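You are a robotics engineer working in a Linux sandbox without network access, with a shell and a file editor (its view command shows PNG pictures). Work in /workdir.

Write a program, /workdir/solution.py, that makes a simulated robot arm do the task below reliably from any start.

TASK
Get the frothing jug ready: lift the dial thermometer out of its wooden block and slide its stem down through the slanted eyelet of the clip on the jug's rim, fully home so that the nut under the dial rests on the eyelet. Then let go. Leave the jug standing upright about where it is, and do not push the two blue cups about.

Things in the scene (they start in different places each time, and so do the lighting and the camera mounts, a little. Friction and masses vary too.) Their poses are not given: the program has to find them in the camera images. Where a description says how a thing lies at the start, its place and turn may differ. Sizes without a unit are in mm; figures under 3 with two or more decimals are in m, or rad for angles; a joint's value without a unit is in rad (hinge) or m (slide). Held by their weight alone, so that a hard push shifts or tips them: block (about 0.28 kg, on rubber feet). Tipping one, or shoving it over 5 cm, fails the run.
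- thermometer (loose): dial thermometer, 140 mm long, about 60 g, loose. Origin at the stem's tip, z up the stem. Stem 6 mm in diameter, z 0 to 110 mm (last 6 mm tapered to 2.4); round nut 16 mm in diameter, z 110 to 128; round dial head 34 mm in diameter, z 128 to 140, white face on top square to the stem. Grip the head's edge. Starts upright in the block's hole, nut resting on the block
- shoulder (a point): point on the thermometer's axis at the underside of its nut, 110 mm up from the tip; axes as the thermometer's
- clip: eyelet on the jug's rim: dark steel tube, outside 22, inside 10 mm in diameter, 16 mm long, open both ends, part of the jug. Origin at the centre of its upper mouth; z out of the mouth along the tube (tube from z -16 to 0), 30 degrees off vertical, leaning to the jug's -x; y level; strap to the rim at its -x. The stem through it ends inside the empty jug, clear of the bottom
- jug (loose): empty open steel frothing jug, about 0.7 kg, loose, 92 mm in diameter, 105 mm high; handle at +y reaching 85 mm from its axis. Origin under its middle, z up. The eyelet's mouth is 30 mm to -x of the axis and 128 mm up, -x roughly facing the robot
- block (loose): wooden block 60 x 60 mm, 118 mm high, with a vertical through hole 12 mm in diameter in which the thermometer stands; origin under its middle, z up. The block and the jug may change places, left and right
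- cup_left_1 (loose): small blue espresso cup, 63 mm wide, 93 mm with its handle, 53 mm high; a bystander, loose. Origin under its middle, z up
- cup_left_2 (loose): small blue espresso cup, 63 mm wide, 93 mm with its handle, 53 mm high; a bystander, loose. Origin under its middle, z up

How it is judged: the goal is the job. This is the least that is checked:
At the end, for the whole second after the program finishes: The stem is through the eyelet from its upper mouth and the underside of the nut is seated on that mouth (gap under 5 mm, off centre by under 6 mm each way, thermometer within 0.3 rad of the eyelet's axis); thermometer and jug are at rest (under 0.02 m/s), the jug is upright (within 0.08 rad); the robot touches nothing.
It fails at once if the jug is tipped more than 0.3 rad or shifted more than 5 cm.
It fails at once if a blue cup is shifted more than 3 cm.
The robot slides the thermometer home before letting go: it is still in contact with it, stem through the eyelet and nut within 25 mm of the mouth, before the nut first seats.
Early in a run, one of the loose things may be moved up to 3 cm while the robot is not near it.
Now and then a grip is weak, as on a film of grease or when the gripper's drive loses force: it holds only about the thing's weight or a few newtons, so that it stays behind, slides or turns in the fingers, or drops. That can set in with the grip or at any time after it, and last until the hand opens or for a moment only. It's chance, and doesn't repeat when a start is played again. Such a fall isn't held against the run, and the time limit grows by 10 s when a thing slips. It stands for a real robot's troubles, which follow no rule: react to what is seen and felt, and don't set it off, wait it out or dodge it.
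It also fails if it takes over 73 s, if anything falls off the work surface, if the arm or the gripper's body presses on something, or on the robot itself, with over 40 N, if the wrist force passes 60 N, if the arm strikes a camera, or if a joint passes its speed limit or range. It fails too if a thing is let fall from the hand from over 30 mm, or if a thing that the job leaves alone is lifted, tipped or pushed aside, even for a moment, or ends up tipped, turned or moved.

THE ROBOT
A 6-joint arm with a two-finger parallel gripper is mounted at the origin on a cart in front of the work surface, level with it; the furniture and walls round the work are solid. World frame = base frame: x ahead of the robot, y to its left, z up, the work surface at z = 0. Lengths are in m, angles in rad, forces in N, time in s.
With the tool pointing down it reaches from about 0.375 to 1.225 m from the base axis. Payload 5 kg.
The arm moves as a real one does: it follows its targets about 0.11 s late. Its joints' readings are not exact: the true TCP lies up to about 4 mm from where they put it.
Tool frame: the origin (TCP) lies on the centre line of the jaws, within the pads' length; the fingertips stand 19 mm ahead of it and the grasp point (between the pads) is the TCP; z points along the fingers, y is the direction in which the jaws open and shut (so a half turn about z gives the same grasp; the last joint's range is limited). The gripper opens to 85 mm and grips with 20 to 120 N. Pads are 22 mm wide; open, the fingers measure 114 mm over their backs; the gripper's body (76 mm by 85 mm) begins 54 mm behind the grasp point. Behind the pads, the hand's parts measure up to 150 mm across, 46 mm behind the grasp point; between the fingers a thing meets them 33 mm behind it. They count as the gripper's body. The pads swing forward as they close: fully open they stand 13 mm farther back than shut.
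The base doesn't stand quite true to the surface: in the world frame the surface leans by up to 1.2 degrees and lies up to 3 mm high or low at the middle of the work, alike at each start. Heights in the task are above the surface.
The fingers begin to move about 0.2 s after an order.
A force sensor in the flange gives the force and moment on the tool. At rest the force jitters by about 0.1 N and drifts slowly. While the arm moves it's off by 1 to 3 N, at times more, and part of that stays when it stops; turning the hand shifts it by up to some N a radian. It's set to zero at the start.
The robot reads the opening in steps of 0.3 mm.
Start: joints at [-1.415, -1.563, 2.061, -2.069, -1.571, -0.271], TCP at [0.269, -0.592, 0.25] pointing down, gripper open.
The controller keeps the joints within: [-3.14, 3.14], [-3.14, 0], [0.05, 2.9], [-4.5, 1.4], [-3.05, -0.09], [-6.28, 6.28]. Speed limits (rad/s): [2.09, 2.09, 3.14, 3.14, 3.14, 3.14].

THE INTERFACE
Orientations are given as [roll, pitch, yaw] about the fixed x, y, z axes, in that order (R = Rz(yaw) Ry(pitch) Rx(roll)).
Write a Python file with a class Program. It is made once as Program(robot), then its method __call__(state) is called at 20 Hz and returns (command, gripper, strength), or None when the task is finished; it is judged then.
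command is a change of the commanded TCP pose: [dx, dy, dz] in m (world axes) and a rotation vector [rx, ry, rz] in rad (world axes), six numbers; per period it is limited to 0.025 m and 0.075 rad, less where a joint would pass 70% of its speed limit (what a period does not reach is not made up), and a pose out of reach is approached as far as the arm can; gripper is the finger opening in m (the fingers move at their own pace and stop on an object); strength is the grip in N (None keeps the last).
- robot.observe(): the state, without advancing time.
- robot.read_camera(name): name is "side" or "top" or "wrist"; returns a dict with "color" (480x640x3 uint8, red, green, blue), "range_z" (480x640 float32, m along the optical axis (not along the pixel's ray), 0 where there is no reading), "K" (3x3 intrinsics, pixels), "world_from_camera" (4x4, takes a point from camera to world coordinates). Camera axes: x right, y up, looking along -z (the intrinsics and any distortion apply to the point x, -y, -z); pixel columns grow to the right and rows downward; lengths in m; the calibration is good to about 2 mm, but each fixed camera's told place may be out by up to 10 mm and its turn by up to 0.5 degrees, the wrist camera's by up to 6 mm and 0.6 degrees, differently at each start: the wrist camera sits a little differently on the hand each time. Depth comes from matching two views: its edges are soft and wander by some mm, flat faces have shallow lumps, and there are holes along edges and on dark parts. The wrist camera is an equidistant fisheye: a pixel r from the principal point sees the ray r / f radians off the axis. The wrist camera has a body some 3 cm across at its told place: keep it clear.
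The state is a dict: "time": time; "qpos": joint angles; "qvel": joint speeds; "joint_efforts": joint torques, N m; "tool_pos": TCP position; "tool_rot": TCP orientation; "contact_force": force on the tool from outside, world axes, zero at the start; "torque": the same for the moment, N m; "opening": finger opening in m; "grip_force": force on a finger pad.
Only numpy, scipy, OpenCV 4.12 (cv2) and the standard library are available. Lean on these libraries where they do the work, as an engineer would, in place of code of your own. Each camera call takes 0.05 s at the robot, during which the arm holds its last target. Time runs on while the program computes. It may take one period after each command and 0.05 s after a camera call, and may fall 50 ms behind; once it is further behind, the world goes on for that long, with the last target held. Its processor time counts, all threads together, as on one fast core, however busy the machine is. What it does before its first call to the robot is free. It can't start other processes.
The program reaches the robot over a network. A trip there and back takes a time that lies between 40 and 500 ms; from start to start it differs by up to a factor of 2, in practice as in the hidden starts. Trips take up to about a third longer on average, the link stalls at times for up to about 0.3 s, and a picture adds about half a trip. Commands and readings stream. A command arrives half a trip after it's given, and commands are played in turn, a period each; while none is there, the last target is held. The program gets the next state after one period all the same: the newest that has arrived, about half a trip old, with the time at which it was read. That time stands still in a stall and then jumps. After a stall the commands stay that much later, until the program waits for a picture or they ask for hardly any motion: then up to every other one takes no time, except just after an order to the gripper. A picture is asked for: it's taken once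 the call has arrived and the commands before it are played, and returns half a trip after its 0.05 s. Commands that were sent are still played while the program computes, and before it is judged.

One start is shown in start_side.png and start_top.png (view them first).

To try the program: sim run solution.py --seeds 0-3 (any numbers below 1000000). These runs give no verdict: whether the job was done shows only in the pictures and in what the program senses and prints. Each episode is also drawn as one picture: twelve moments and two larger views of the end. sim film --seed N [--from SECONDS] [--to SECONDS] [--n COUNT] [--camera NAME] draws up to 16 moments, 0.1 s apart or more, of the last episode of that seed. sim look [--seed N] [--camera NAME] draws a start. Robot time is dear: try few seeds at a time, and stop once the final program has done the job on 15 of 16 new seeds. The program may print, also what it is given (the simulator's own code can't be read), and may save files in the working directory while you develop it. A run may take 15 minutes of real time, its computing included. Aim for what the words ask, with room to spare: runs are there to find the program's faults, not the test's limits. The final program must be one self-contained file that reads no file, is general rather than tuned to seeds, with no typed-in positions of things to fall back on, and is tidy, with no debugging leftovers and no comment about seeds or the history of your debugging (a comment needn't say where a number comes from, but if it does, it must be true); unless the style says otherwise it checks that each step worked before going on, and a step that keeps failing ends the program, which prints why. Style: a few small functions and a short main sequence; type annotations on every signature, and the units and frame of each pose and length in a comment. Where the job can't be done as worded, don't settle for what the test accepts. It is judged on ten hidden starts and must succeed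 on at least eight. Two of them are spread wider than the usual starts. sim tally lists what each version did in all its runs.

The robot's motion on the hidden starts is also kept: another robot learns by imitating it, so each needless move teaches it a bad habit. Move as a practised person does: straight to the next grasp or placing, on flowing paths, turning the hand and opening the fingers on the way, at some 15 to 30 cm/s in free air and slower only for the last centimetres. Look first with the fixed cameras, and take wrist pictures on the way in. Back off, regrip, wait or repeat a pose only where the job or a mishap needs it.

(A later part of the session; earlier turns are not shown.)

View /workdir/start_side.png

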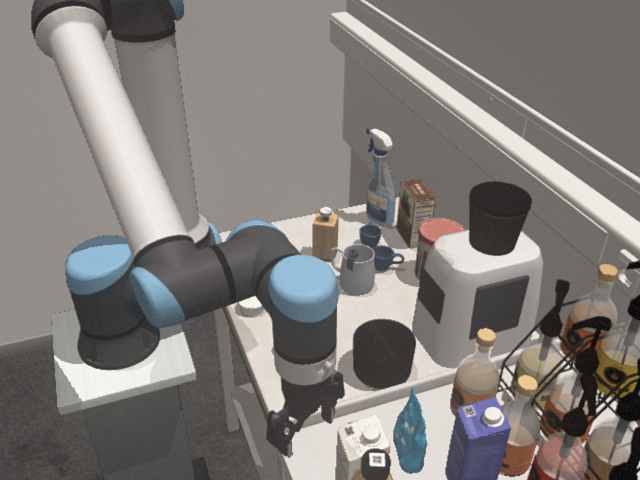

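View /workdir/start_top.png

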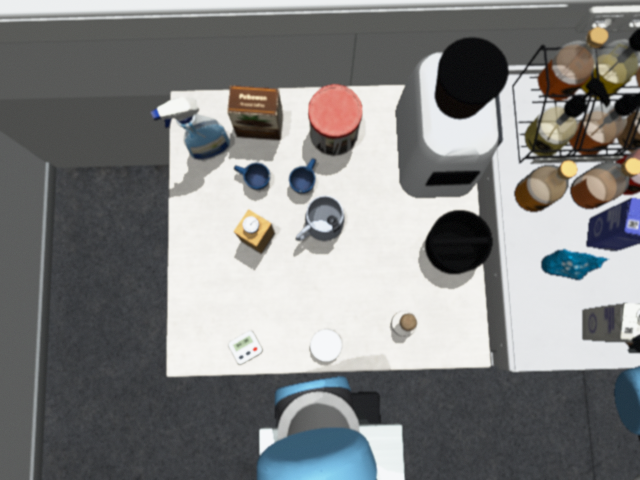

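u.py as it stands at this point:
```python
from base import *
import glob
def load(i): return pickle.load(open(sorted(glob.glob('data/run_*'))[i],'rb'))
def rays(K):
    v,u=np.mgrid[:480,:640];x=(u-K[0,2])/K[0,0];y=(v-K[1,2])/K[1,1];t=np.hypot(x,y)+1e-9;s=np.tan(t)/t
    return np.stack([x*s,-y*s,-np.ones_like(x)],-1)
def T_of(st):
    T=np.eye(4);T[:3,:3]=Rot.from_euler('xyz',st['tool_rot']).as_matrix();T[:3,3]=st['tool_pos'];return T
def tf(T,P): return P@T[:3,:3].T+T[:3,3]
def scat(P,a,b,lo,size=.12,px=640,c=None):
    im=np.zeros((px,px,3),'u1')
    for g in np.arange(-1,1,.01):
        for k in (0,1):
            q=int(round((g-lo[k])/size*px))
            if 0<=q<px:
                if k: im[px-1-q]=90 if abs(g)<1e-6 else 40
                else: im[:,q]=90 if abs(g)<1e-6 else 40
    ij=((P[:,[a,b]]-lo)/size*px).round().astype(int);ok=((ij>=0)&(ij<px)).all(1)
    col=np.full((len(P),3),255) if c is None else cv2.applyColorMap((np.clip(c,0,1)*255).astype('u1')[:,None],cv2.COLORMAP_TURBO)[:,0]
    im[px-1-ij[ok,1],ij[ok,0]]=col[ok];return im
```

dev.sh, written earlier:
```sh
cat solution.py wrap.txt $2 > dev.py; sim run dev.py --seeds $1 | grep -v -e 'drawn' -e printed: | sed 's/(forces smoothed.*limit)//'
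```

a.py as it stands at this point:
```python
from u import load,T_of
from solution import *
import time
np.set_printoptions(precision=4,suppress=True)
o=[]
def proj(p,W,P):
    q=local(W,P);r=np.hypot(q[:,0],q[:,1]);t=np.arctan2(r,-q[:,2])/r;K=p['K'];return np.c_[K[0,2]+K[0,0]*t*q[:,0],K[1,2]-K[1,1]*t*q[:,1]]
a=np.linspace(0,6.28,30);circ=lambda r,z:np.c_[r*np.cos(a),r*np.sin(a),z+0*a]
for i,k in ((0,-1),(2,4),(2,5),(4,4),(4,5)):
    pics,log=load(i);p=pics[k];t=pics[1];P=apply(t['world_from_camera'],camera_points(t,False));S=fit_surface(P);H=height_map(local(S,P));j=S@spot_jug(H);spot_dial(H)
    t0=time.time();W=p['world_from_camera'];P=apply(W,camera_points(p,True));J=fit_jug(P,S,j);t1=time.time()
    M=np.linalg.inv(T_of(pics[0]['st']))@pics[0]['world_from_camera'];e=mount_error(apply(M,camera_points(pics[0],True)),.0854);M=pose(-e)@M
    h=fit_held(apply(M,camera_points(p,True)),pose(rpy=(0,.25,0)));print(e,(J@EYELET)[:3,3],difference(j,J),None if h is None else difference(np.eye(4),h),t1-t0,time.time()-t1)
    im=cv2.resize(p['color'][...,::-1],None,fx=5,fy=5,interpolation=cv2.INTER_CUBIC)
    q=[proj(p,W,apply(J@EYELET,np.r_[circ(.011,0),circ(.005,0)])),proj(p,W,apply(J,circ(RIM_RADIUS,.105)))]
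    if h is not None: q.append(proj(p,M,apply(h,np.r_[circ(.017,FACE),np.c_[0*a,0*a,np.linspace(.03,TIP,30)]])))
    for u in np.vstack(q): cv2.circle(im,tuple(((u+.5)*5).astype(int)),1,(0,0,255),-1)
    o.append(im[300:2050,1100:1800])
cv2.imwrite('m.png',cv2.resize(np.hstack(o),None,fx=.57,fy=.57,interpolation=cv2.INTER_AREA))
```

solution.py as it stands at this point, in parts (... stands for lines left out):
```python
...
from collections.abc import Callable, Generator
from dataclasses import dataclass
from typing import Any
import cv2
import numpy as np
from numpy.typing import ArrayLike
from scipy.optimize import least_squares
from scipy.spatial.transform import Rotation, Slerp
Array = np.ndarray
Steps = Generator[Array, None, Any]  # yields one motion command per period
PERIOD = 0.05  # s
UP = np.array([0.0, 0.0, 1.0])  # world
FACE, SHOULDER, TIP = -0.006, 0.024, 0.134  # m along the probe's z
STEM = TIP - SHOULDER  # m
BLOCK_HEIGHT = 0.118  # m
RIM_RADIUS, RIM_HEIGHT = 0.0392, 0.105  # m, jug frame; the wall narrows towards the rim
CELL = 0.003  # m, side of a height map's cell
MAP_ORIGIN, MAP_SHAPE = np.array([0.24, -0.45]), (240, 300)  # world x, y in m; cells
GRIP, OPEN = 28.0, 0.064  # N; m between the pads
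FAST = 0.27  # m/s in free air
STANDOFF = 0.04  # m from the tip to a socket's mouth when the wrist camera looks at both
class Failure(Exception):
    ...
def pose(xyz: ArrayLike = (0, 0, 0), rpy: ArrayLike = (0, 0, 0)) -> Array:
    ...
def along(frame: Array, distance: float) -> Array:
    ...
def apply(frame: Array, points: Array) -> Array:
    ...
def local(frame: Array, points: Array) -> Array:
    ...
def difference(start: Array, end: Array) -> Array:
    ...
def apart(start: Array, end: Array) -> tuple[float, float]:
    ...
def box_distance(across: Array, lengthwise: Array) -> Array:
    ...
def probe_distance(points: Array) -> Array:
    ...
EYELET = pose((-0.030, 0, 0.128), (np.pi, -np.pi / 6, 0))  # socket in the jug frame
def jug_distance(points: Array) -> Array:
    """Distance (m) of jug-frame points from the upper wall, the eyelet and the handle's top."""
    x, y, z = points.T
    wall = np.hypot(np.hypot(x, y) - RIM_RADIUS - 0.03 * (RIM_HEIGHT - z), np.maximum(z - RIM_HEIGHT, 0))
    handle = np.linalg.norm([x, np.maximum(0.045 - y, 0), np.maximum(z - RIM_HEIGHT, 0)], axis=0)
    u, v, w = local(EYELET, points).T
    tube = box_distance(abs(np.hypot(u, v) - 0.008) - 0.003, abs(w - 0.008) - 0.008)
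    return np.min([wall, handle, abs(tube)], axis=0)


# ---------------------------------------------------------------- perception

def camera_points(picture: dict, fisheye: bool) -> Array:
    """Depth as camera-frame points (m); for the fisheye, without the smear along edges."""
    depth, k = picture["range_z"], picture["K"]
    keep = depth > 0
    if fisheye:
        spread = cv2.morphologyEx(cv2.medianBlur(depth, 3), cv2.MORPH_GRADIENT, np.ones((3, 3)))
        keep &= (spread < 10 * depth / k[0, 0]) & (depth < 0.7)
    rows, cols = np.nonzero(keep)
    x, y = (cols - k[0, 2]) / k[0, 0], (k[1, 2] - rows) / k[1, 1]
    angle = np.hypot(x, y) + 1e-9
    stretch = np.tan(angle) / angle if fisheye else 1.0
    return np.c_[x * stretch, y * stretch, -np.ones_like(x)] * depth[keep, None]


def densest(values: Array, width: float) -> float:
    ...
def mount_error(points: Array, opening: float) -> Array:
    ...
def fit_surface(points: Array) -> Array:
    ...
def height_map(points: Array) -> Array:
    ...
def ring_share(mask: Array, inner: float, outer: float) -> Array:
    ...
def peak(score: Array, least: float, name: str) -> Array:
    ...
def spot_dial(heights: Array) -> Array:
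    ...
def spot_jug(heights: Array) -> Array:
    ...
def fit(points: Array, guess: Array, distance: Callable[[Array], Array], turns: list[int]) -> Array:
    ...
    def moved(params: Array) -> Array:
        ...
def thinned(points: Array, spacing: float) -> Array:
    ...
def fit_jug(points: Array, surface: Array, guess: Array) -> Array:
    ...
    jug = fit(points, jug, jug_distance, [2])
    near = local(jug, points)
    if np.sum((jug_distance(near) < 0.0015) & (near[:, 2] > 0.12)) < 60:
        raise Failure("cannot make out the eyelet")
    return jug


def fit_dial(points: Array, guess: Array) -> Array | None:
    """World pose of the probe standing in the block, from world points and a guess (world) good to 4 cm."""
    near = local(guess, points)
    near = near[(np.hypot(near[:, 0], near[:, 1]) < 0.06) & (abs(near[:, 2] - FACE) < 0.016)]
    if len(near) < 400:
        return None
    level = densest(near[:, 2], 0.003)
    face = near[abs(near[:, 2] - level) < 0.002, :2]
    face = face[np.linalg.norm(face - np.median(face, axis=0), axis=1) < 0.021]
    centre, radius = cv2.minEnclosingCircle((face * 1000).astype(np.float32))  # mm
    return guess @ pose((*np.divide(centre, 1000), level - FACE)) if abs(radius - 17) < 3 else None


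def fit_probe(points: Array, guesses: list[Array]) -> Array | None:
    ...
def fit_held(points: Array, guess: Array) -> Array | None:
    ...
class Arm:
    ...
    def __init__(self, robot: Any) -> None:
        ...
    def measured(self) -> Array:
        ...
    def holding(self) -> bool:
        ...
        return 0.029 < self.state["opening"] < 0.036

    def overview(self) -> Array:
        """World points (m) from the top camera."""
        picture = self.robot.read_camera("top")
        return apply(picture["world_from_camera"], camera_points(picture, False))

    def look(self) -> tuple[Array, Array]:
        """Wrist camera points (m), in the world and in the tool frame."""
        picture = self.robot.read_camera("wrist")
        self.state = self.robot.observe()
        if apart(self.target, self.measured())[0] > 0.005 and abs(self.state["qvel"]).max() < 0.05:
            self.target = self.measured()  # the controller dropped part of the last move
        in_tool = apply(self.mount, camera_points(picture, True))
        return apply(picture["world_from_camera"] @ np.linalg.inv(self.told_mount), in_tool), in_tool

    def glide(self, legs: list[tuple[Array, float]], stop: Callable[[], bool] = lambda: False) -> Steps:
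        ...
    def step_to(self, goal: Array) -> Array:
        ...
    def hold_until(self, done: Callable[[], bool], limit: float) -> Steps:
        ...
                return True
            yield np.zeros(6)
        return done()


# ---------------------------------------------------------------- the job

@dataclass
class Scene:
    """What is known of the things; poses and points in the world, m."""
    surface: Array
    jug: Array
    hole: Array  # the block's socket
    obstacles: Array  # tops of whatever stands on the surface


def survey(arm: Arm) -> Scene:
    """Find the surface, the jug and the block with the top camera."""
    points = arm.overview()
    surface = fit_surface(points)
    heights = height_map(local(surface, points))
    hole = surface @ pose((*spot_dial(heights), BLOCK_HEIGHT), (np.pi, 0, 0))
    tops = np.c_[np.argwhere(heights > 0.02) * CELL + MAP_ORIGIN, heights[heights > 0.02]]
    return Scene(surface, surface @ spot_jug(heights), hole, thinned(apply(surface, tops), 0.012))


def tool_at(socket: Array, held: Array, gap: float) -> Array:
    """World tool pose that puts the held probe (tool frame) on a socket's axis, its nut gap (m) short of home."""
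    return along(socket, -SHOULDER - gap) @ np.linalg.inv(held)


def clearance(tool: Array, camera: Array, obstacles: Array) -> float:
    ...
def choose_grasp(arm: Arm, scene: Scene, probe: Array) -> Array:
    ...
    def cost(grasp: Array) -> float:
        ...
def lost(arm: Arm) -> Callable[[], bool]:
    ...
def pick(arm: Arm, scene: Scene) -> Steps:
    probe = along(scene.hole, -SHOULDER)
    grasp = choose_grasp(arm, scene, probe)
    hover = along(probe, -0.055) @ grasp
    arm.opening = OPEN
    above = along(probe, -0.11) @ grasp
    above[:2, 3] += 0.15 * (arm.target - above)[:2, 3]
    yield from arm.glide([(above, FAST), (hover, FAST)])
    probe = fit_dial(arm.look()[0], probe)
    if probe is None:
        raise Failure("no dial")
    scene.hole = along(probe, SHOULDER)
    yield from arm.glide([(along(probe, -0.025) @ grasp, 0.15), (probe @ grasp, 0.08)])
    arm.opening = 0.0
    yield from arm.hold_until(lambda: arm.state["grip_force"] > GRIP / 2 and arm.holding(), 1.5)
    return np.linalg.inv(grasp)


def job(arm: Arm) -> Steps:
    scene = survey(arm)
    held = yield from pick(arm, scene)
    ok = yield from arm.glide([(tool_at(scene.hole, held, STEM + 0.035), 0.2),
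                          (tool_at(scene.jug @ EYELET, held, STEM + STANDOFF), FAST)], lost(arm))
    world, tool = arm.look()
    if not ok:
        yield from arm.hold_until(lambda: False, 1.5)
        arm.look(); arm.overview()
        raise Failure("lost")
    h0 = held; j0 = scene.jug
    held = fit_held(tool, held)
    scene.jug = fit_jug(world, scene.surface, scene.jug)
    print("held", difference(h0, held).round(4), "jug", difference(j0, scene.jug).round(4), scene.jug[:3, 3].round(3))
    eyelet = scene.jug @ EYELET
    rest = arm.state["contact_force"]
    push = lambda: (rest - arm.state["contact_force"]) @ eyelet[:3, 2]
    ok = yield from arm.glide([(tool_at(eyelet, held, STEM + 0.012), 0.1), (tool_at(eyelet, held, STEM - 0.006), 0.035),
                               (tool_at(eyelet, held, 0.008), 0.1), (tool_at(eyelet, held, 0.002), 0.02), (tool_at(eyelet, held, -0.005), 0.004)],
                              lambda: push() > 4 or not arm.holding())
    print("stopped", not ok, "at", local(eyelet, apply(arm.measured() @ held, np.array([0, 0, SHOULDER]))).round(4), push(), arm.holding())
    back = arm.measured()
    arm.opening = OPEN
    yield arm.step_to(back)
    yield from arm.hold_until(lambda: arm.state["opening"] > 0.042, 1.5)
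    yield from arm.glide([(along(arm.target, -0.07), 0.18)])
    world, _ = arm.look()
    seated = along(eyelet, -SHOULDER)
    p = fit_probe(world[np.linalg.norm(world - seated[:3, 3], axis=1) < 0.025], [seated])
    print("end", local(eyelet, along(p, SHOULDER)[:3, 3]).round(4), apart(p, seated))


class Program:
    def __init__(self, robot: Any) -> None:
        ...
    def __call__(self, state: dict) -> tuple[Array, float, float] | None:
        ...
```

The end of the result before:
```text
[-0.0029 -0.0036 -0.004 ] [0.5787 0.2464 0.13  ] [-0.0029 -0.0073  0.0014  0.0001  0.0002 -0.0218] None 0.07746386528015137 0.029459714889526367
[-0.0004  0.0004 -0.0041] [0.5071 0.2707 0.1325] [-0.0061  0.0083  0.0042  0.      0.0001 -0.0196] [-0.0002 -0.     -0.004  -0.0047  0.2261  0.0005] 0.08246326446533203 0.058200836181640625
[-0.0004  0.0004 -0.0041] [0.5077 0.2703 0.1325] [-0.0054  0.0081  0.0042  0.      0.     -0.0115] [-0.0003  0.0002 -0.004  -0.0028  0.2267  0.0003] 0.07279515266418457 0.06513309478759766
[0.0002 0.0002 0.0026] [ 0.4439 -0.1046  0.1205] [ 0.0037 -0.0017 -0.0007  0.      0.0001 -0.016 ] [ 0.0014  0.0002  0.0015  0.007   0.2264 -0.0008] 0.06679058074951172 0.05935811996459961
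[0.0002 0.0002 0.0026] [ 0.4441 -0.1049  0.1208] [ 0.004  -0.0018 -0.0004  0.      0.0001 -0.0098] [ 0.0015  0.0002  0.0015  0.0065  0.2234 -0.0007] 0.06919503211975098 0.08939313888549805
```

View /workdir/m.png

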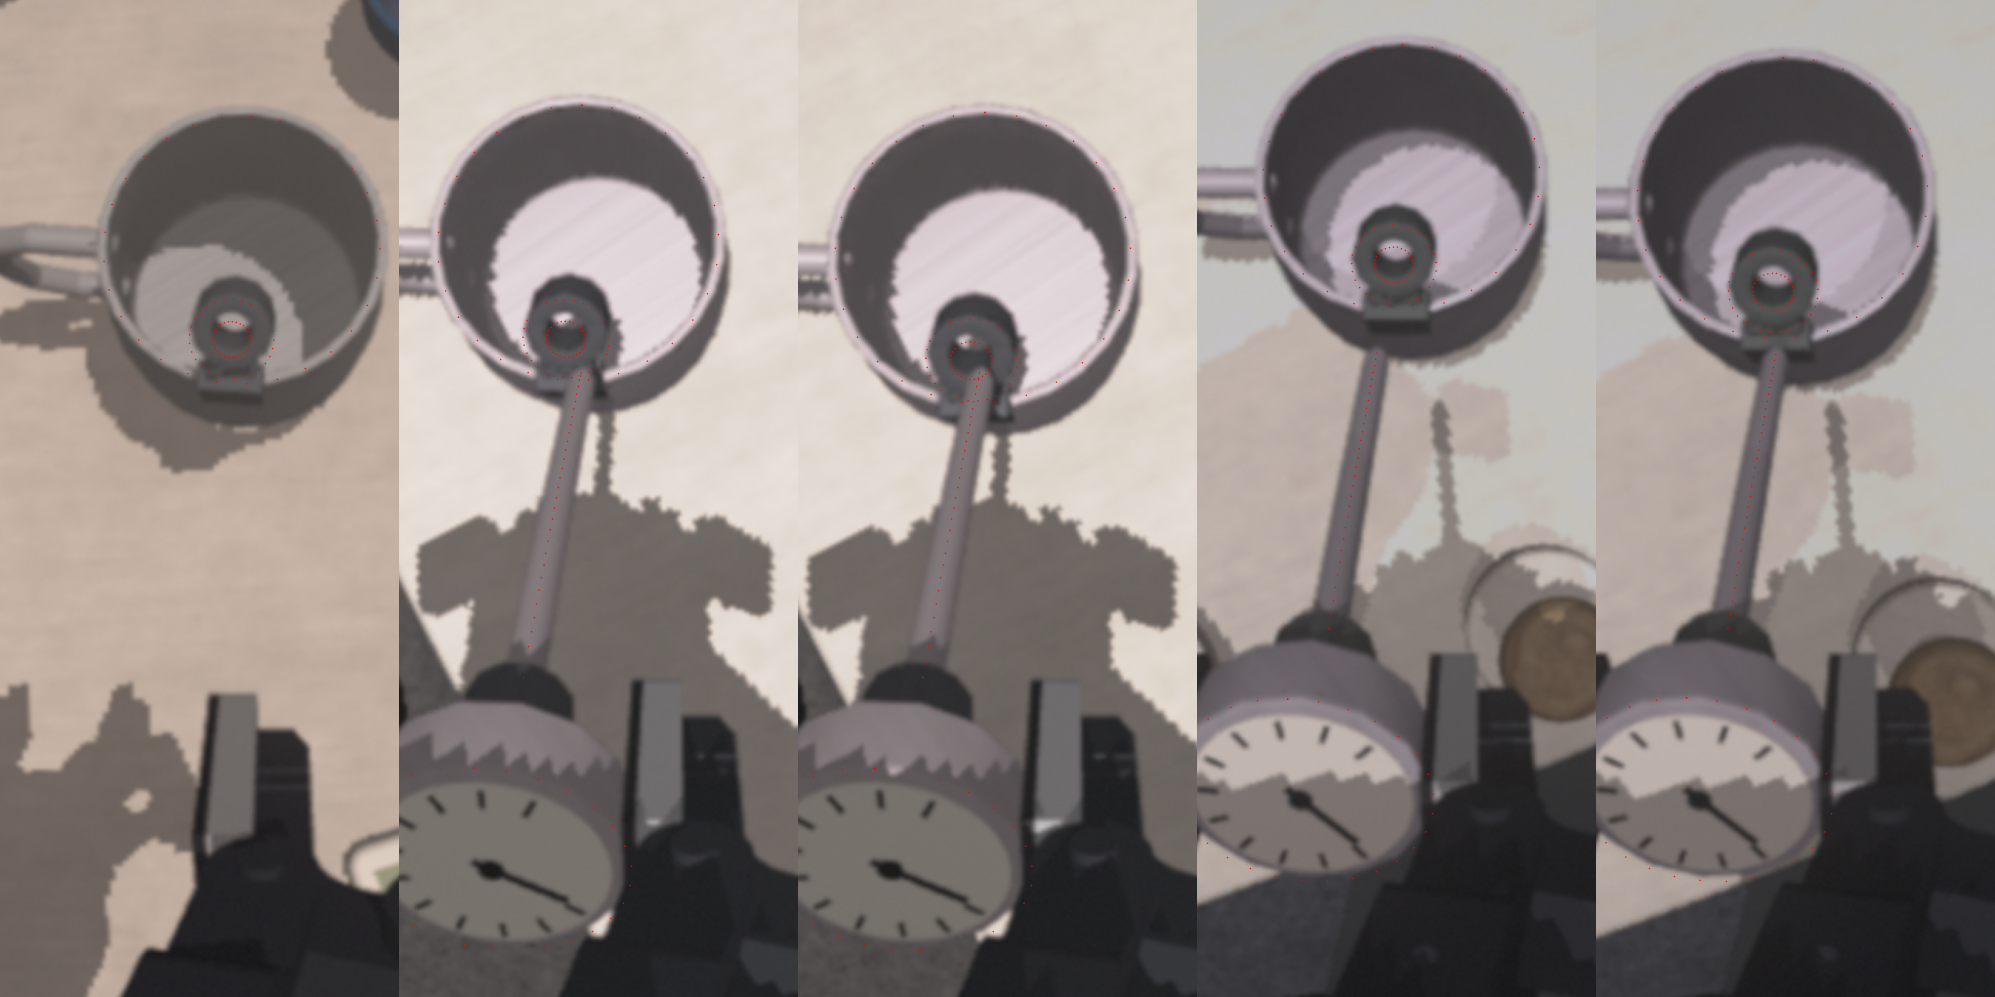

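```bash
cd /workdir; sed -i 's/fx=5,fy=5/fx=10,fy=10/; s/((u+.5)\*5)/((u+.5)*10)/; s/,1,(0,0,255)/,2,(0,0,255)/; s/o.append(im\[300:2050,1100:1800\])/c=(q[0].mean(0)*10).astype(int);o.append(im[c[1]-300:c[1]+600,c[0]-200:c[0]+200])/; s/fx=.57,fy=.57/fx=1,fy=1/; s/cv2.resize(p\[.color.\]\[...,::-1\]/cv2.resize(cv2.convertScaleAbs(p["color"][...,::-1],alpha=2,beta=-70)/' a.py; python3 a.py >/dev/null
```

View /workdir/m.png

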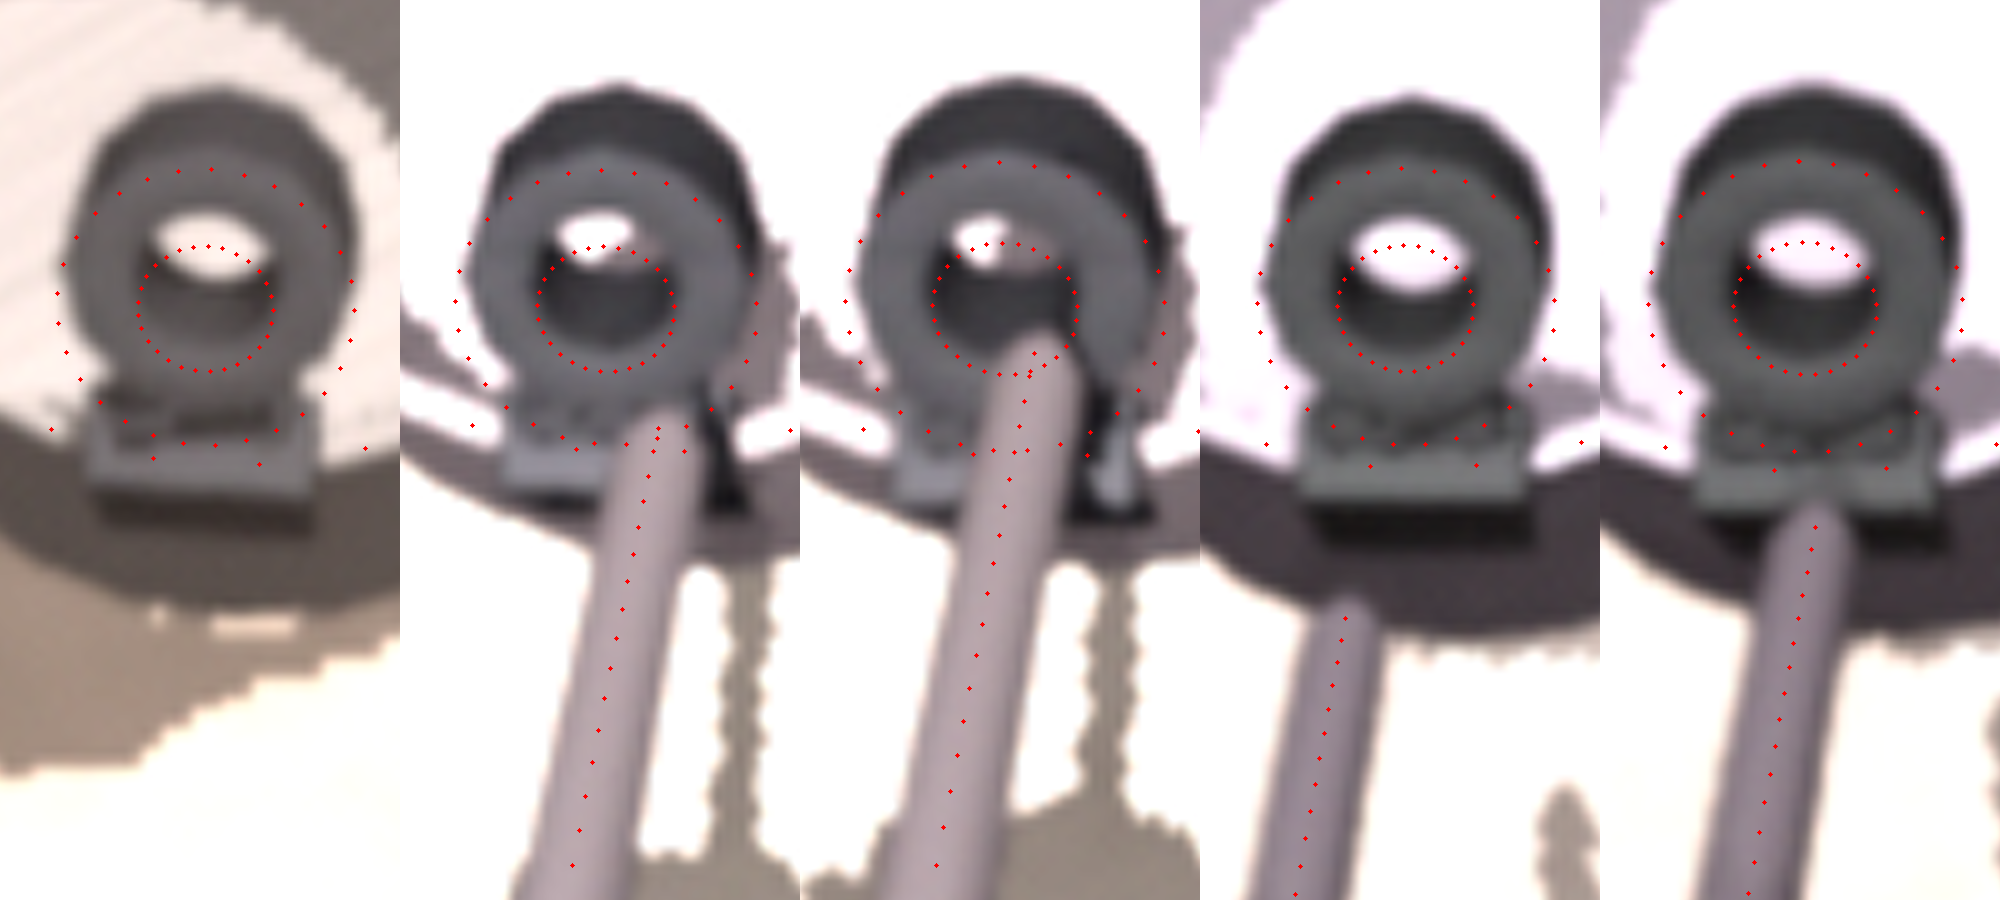

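```bash
cd /workdir; python3 - <<'E'
s=open('solution.py').read()
s=s.replace('''    return np.min([wall, handle, abs(tube)], axis=0)
''','''    strap = np.linalg.norm(np.maximum(abs(points - (-0.042, 0, 0.11)) - (0.003, 0.009, 0.011), 0), axis=1)
    return np.min([np.maximum(wall - 0.0012, 0), handle, abs(tube), strap], axis=0)
''')
s=s.replace('''def fit_dial(''','''def centre_eyelet(view: View, eyelet: Array) -> Array:
    """Shift the eyelet's world pose across its axis, by up to 3 mm, onto its outline in the colour picture."""
    angles = np.linspace(-2.0, 2.0, 41)  # round the tube, leaving out the strap
    radial = np.c_[np.cos(angles), np.sin(angles), np.zeros_like(angles)]
    facing = radial @ local(eyelet, view.camera[:3, 3]) > 0
    outside = 0.011 * radial + np.outer(facing, (0, 0, 0.016))
    outline, normals = np.r_[outside, 0.005 * radial[facing]], np.r_[radial, -radial[facing]]
    shifts = np.mgrid[-12:13, -12:13, 0:1].reshape(3, -1).T * 0.00025
    steel, beyond = (view.brightness(apply(eyelet, shifts[:, None] + outline + side * normals))
                     for side in (-0.0006, 0.0006))
    contrast = np.tanh(3 * np.log((beyond + 5) / (steel + 5))).mean(axis=1)
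    best = np.argmax(contrast - 25 * np.linalg.norm(shifts, axis=1))
    print("   edge", shifts[best], contrast[best].round(2))
    return eyelet @ pose(shifts[best]) if contrast[best] > 0.25 else eyelet


def fit_dial(''')
s=s.replace('''def camera_points(''','''@dataclass
class View:
    """A wrist picture."""
    picture: dict
    camera: Array  # pose in the world
    world: Array  # depth as world points, m
    tool: Array  # the same points in the tool frame, m

    def brightness(self, points: Array) -> Array:
        """Grey level at which a 2-D array of world points (m) is seen."""
        x, y, z = np.moveaxis(local(self.camera, points), -1, 0)
        k, radius = self.picture["K"], np.hypot(x, y)
        scale = k[0, 0] * np.arctan2(radius, -z) / radius
        grey = self.picture["color"].mean(axis=2, dtype=np.float32)
        return cv2.remap(grey, np.float32(k[0, 2] + scale * x), np.float32(k[1, 2] - scale * y), cv2.INTER_LINEAR)


def camera_points(''')
s=s.replace('''    def look(self) -> tuple[Array, Array]:
        """Wrist camera points (m), in the world and in the tool frame."""''','''    def look(self) -> View:
        """Take a wrist picture."""''')
s=s.replace('''        in_tool = apply(self.mount, camera_points(picture, True))
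        return apply(picture["world_from_camera"] @ np.linalg.inv(self.told_mount), in_tool), in_tool
''','''        camera = picture["world_from_camera"] @ np.linalg.inv(self.told_mount) @ self.mount
        points = camera_points(picture, True)
        return View(picture, camera, apply(camera, points), apply(self.mount, points))
''')
s=s.replace('arm.look()[0]','arm.look().world').replace('world, tool = arm.look()','v = arm.look(); world, tool = v.world, v.tool').replace('world, _ = arm.look()','world = arm.look().world').replace('    eyelet = scene.jug @ EYELET\n','    eyelet = centre_eyelet(v, scene.jug @ EYELET)\n')
open('solution.py','w').write(s)
a=open('a.py').read()
a=a.replace("t1=time.time()","J=centre_eyelet(View(p,W,P,P),J@EYELET)@np.linalg.inv(EYELET);t1=time.time()")
open('a.py','w').write(a)
E
python3 a.py; bash dev.sh 0-3
```

View /workdir/m.png

```text
   edge [ 0.0013 -0.0005  0.    ] 0.49
[-0.0029 -0.0036 -0.004 ] [0.5803 0.2463 0.1309] [-0.0012 -0.0071  0.0023  0.0001  0.0002 -0.0135] None 0.11710739135742188 0.03859448432922363
   edge [0.001  0.0005 0.    ] 0.37
[-0.0004  0.0004 -0.0041] [0.508  0.2695 0.1332] [-0.0051  0.0073  0.0048  0.      0.0001 -0.0128] [-0.0002 -0.     -0.004  -0.0047  0.2261  0.0005] 0.12546539306640625 0.09149289131164551
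   edge [0. 0. 0.] 0.3
[-0.0004  0.0004 -0.0041] [0.5079 0.2701 0.1326] [-0.0052  0.008   0.0042  0.      0.     -0.0075] [-0.0003  0.0002 -0.004  -0.0028  0.2267  0.0003] 0.11844396591186523 0.0896306037902832
   edge [0.0005 0.     0.    ] 0.58
[0.0002 0.0002 0.0026] [ 0.4448 -0.1049  0.121 ] [ 0.0047 -0.0018 -0.0003  0.      0.     -0.0076] [ 0.0014  0.0002  0.0015  0.007   0.2264 -0.0008] 0.12100386619567871 0.08588290214538574
   edge [0.0005 0.     0.    ] 0.57
[0.0002 0.0002 0.0026] [ 0.445  -0.1053  0.1213] [ 0.005  -0.0019  0.0001  0.      0.     -0.0005] [ 0.0015  0.0002  0.0015  0.0065  0.2234 -0.0007] 0.12136244773864746 0.08789420127868652
seed 0: ran (1.99 s, 0.06 s of it while the program computed)
  peaks : {'wrist_N': 0.02, 'joint_speed': 0.0}
    Stopped: cannot find the jug's handle
    log 1799215191465556004
seed 1: ran (13.57 s, 0.24 s of it while the program computed)
  peaks : {'wrist_N': 16.82, 'joint_speed': 0.3}
    held [-0.0004 -0.0002  0.0003  0.0037 -0.0099 -0.0007] jug [ 0.0018 -0.0104 -0.0016  0.0001  0.0003 -0.023 ] [ 0.614  0.242 -0.001]
       edge [0. 0. 0.] 0.05
    stopped True at [ 0.0009 -0.0001 -0.0006] 5.65287592959659 True
    end [ 0.0016  0.0005 -0.0006] (0.0021716641435821876, 0.030465324243890562)
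    log 1799215191459549410
seed 2: ran (10.16 s, 0.24 s of it while the program computed)
  peaks : {'wrist_N': 1.82, 'joint_speed': 0.31}
    Stopped: cannot find the jug's handle
    log 1799215191472909136
seed 3: ran (14.17 s, 0.21 s of it while the program computed)
  peaks : {'wrist_N': 10.91, 'joint_speed': 0.4}
    held [-0.0005  0.0002  0.0005  0.0051 -0.0239 -0.001 ] jug [-0.0031  0.0083 -0.0003 -0.     -0.      0.0008] [0.537 0.257 0.   ]
       edge [ 0.0005  -0.00075  0.     ] 0.13
    stopped True at [ 0.     -0.     -0.0008] 6.4438300976427945 True
    end [ 0.0005  0.0001 -0.0004] (0.0005921330876937166, 0.012766916250831564)
    log 1799215191437535461
4 run
```

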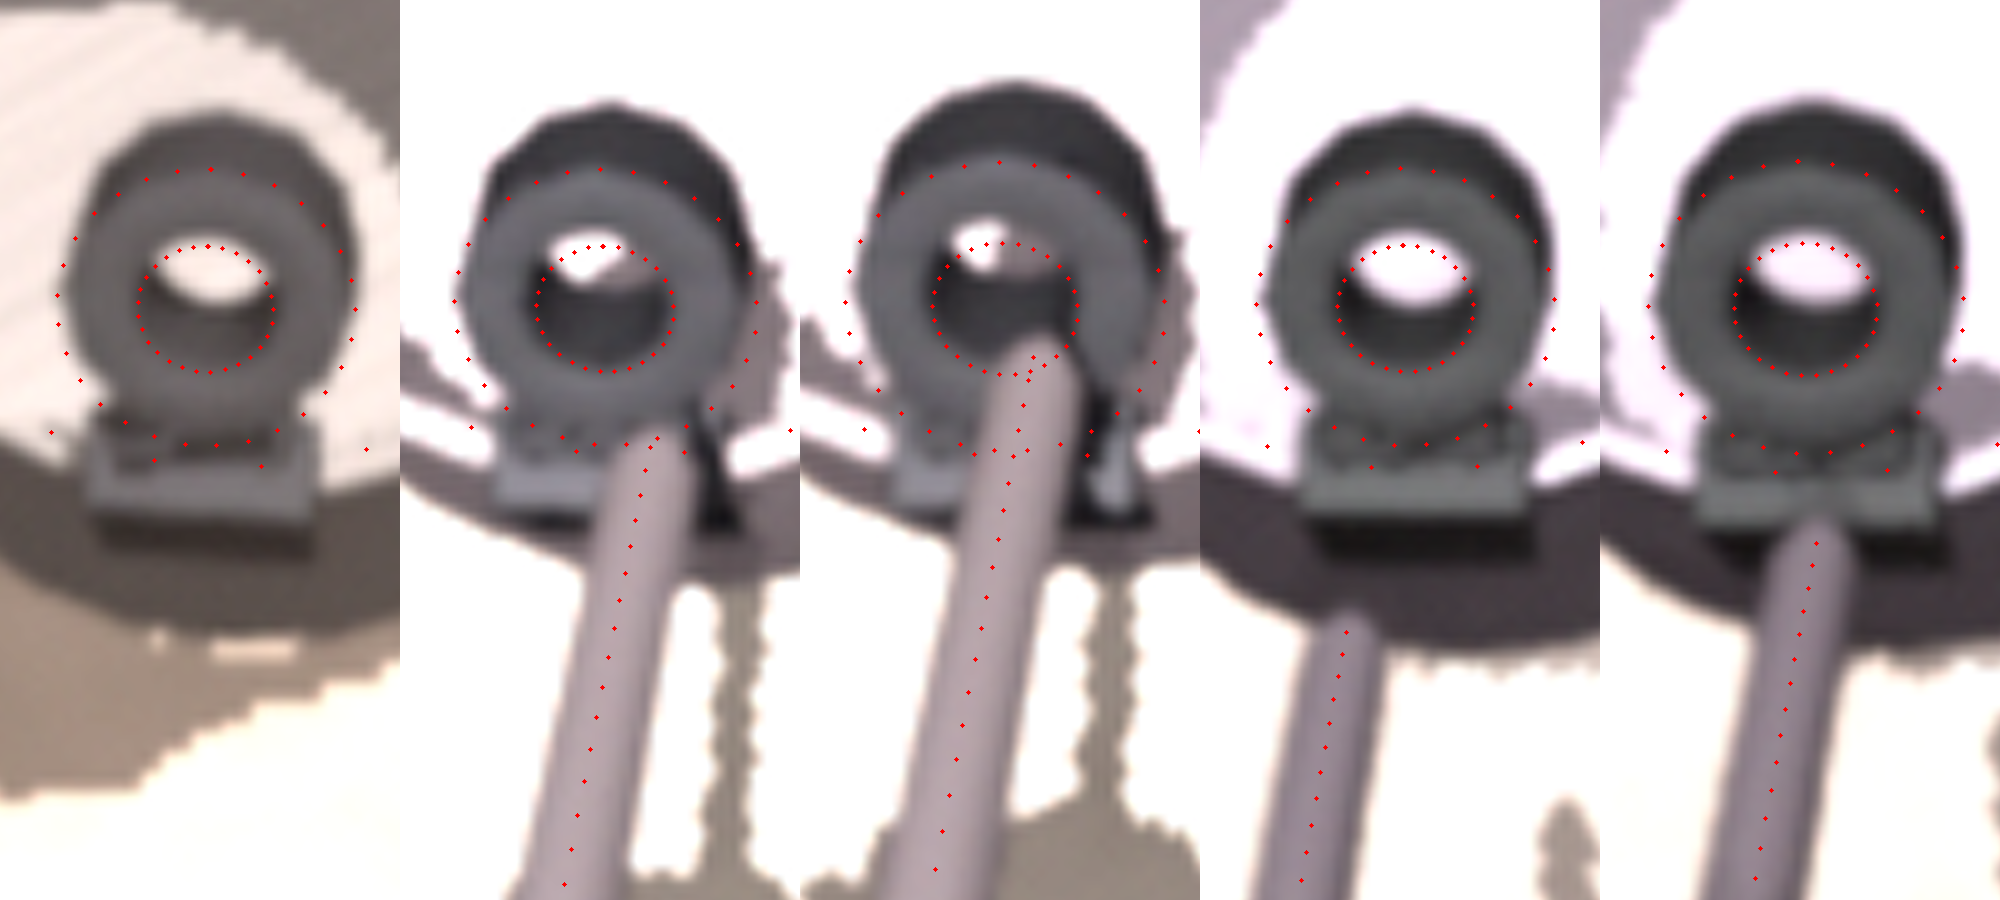

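```bash
cd /workdir; cat > a2.py <<'E'
from u import load,T_of
from solution import *
import sys
rows=[]
for i in eval(sys.argv[1]):
    pics,log=load(i);t=pics[1];P=apply(t['world_from_camera'],camera_points(t,False));S=fit_surface(P);H=height_map(local(S,P))
    def hm(H):
        im=cv2.applyColorMap((np.clip((H+.02)/.2,0,1)*255).astype('u1'),cv2.COLORMAP_TURBO);im[H<-.5]=0;return cv2.resize(im[::-1,::-1],(600,480),interpolation=0)
    p=pics[min(3,len(pics)-1)];H2=height_map(local(S,apply(p['world_from_camera'],camera_points(p,p['name']=='wrist'))))
    rows.append(np.hstack([hm(H),p['color'][...,::-1],hm(H2)]))
cv2.imwrite('m.png',np.vstack(rows))
E
python3 a2.py 5,6,7,8
```

View /workdir/m.png

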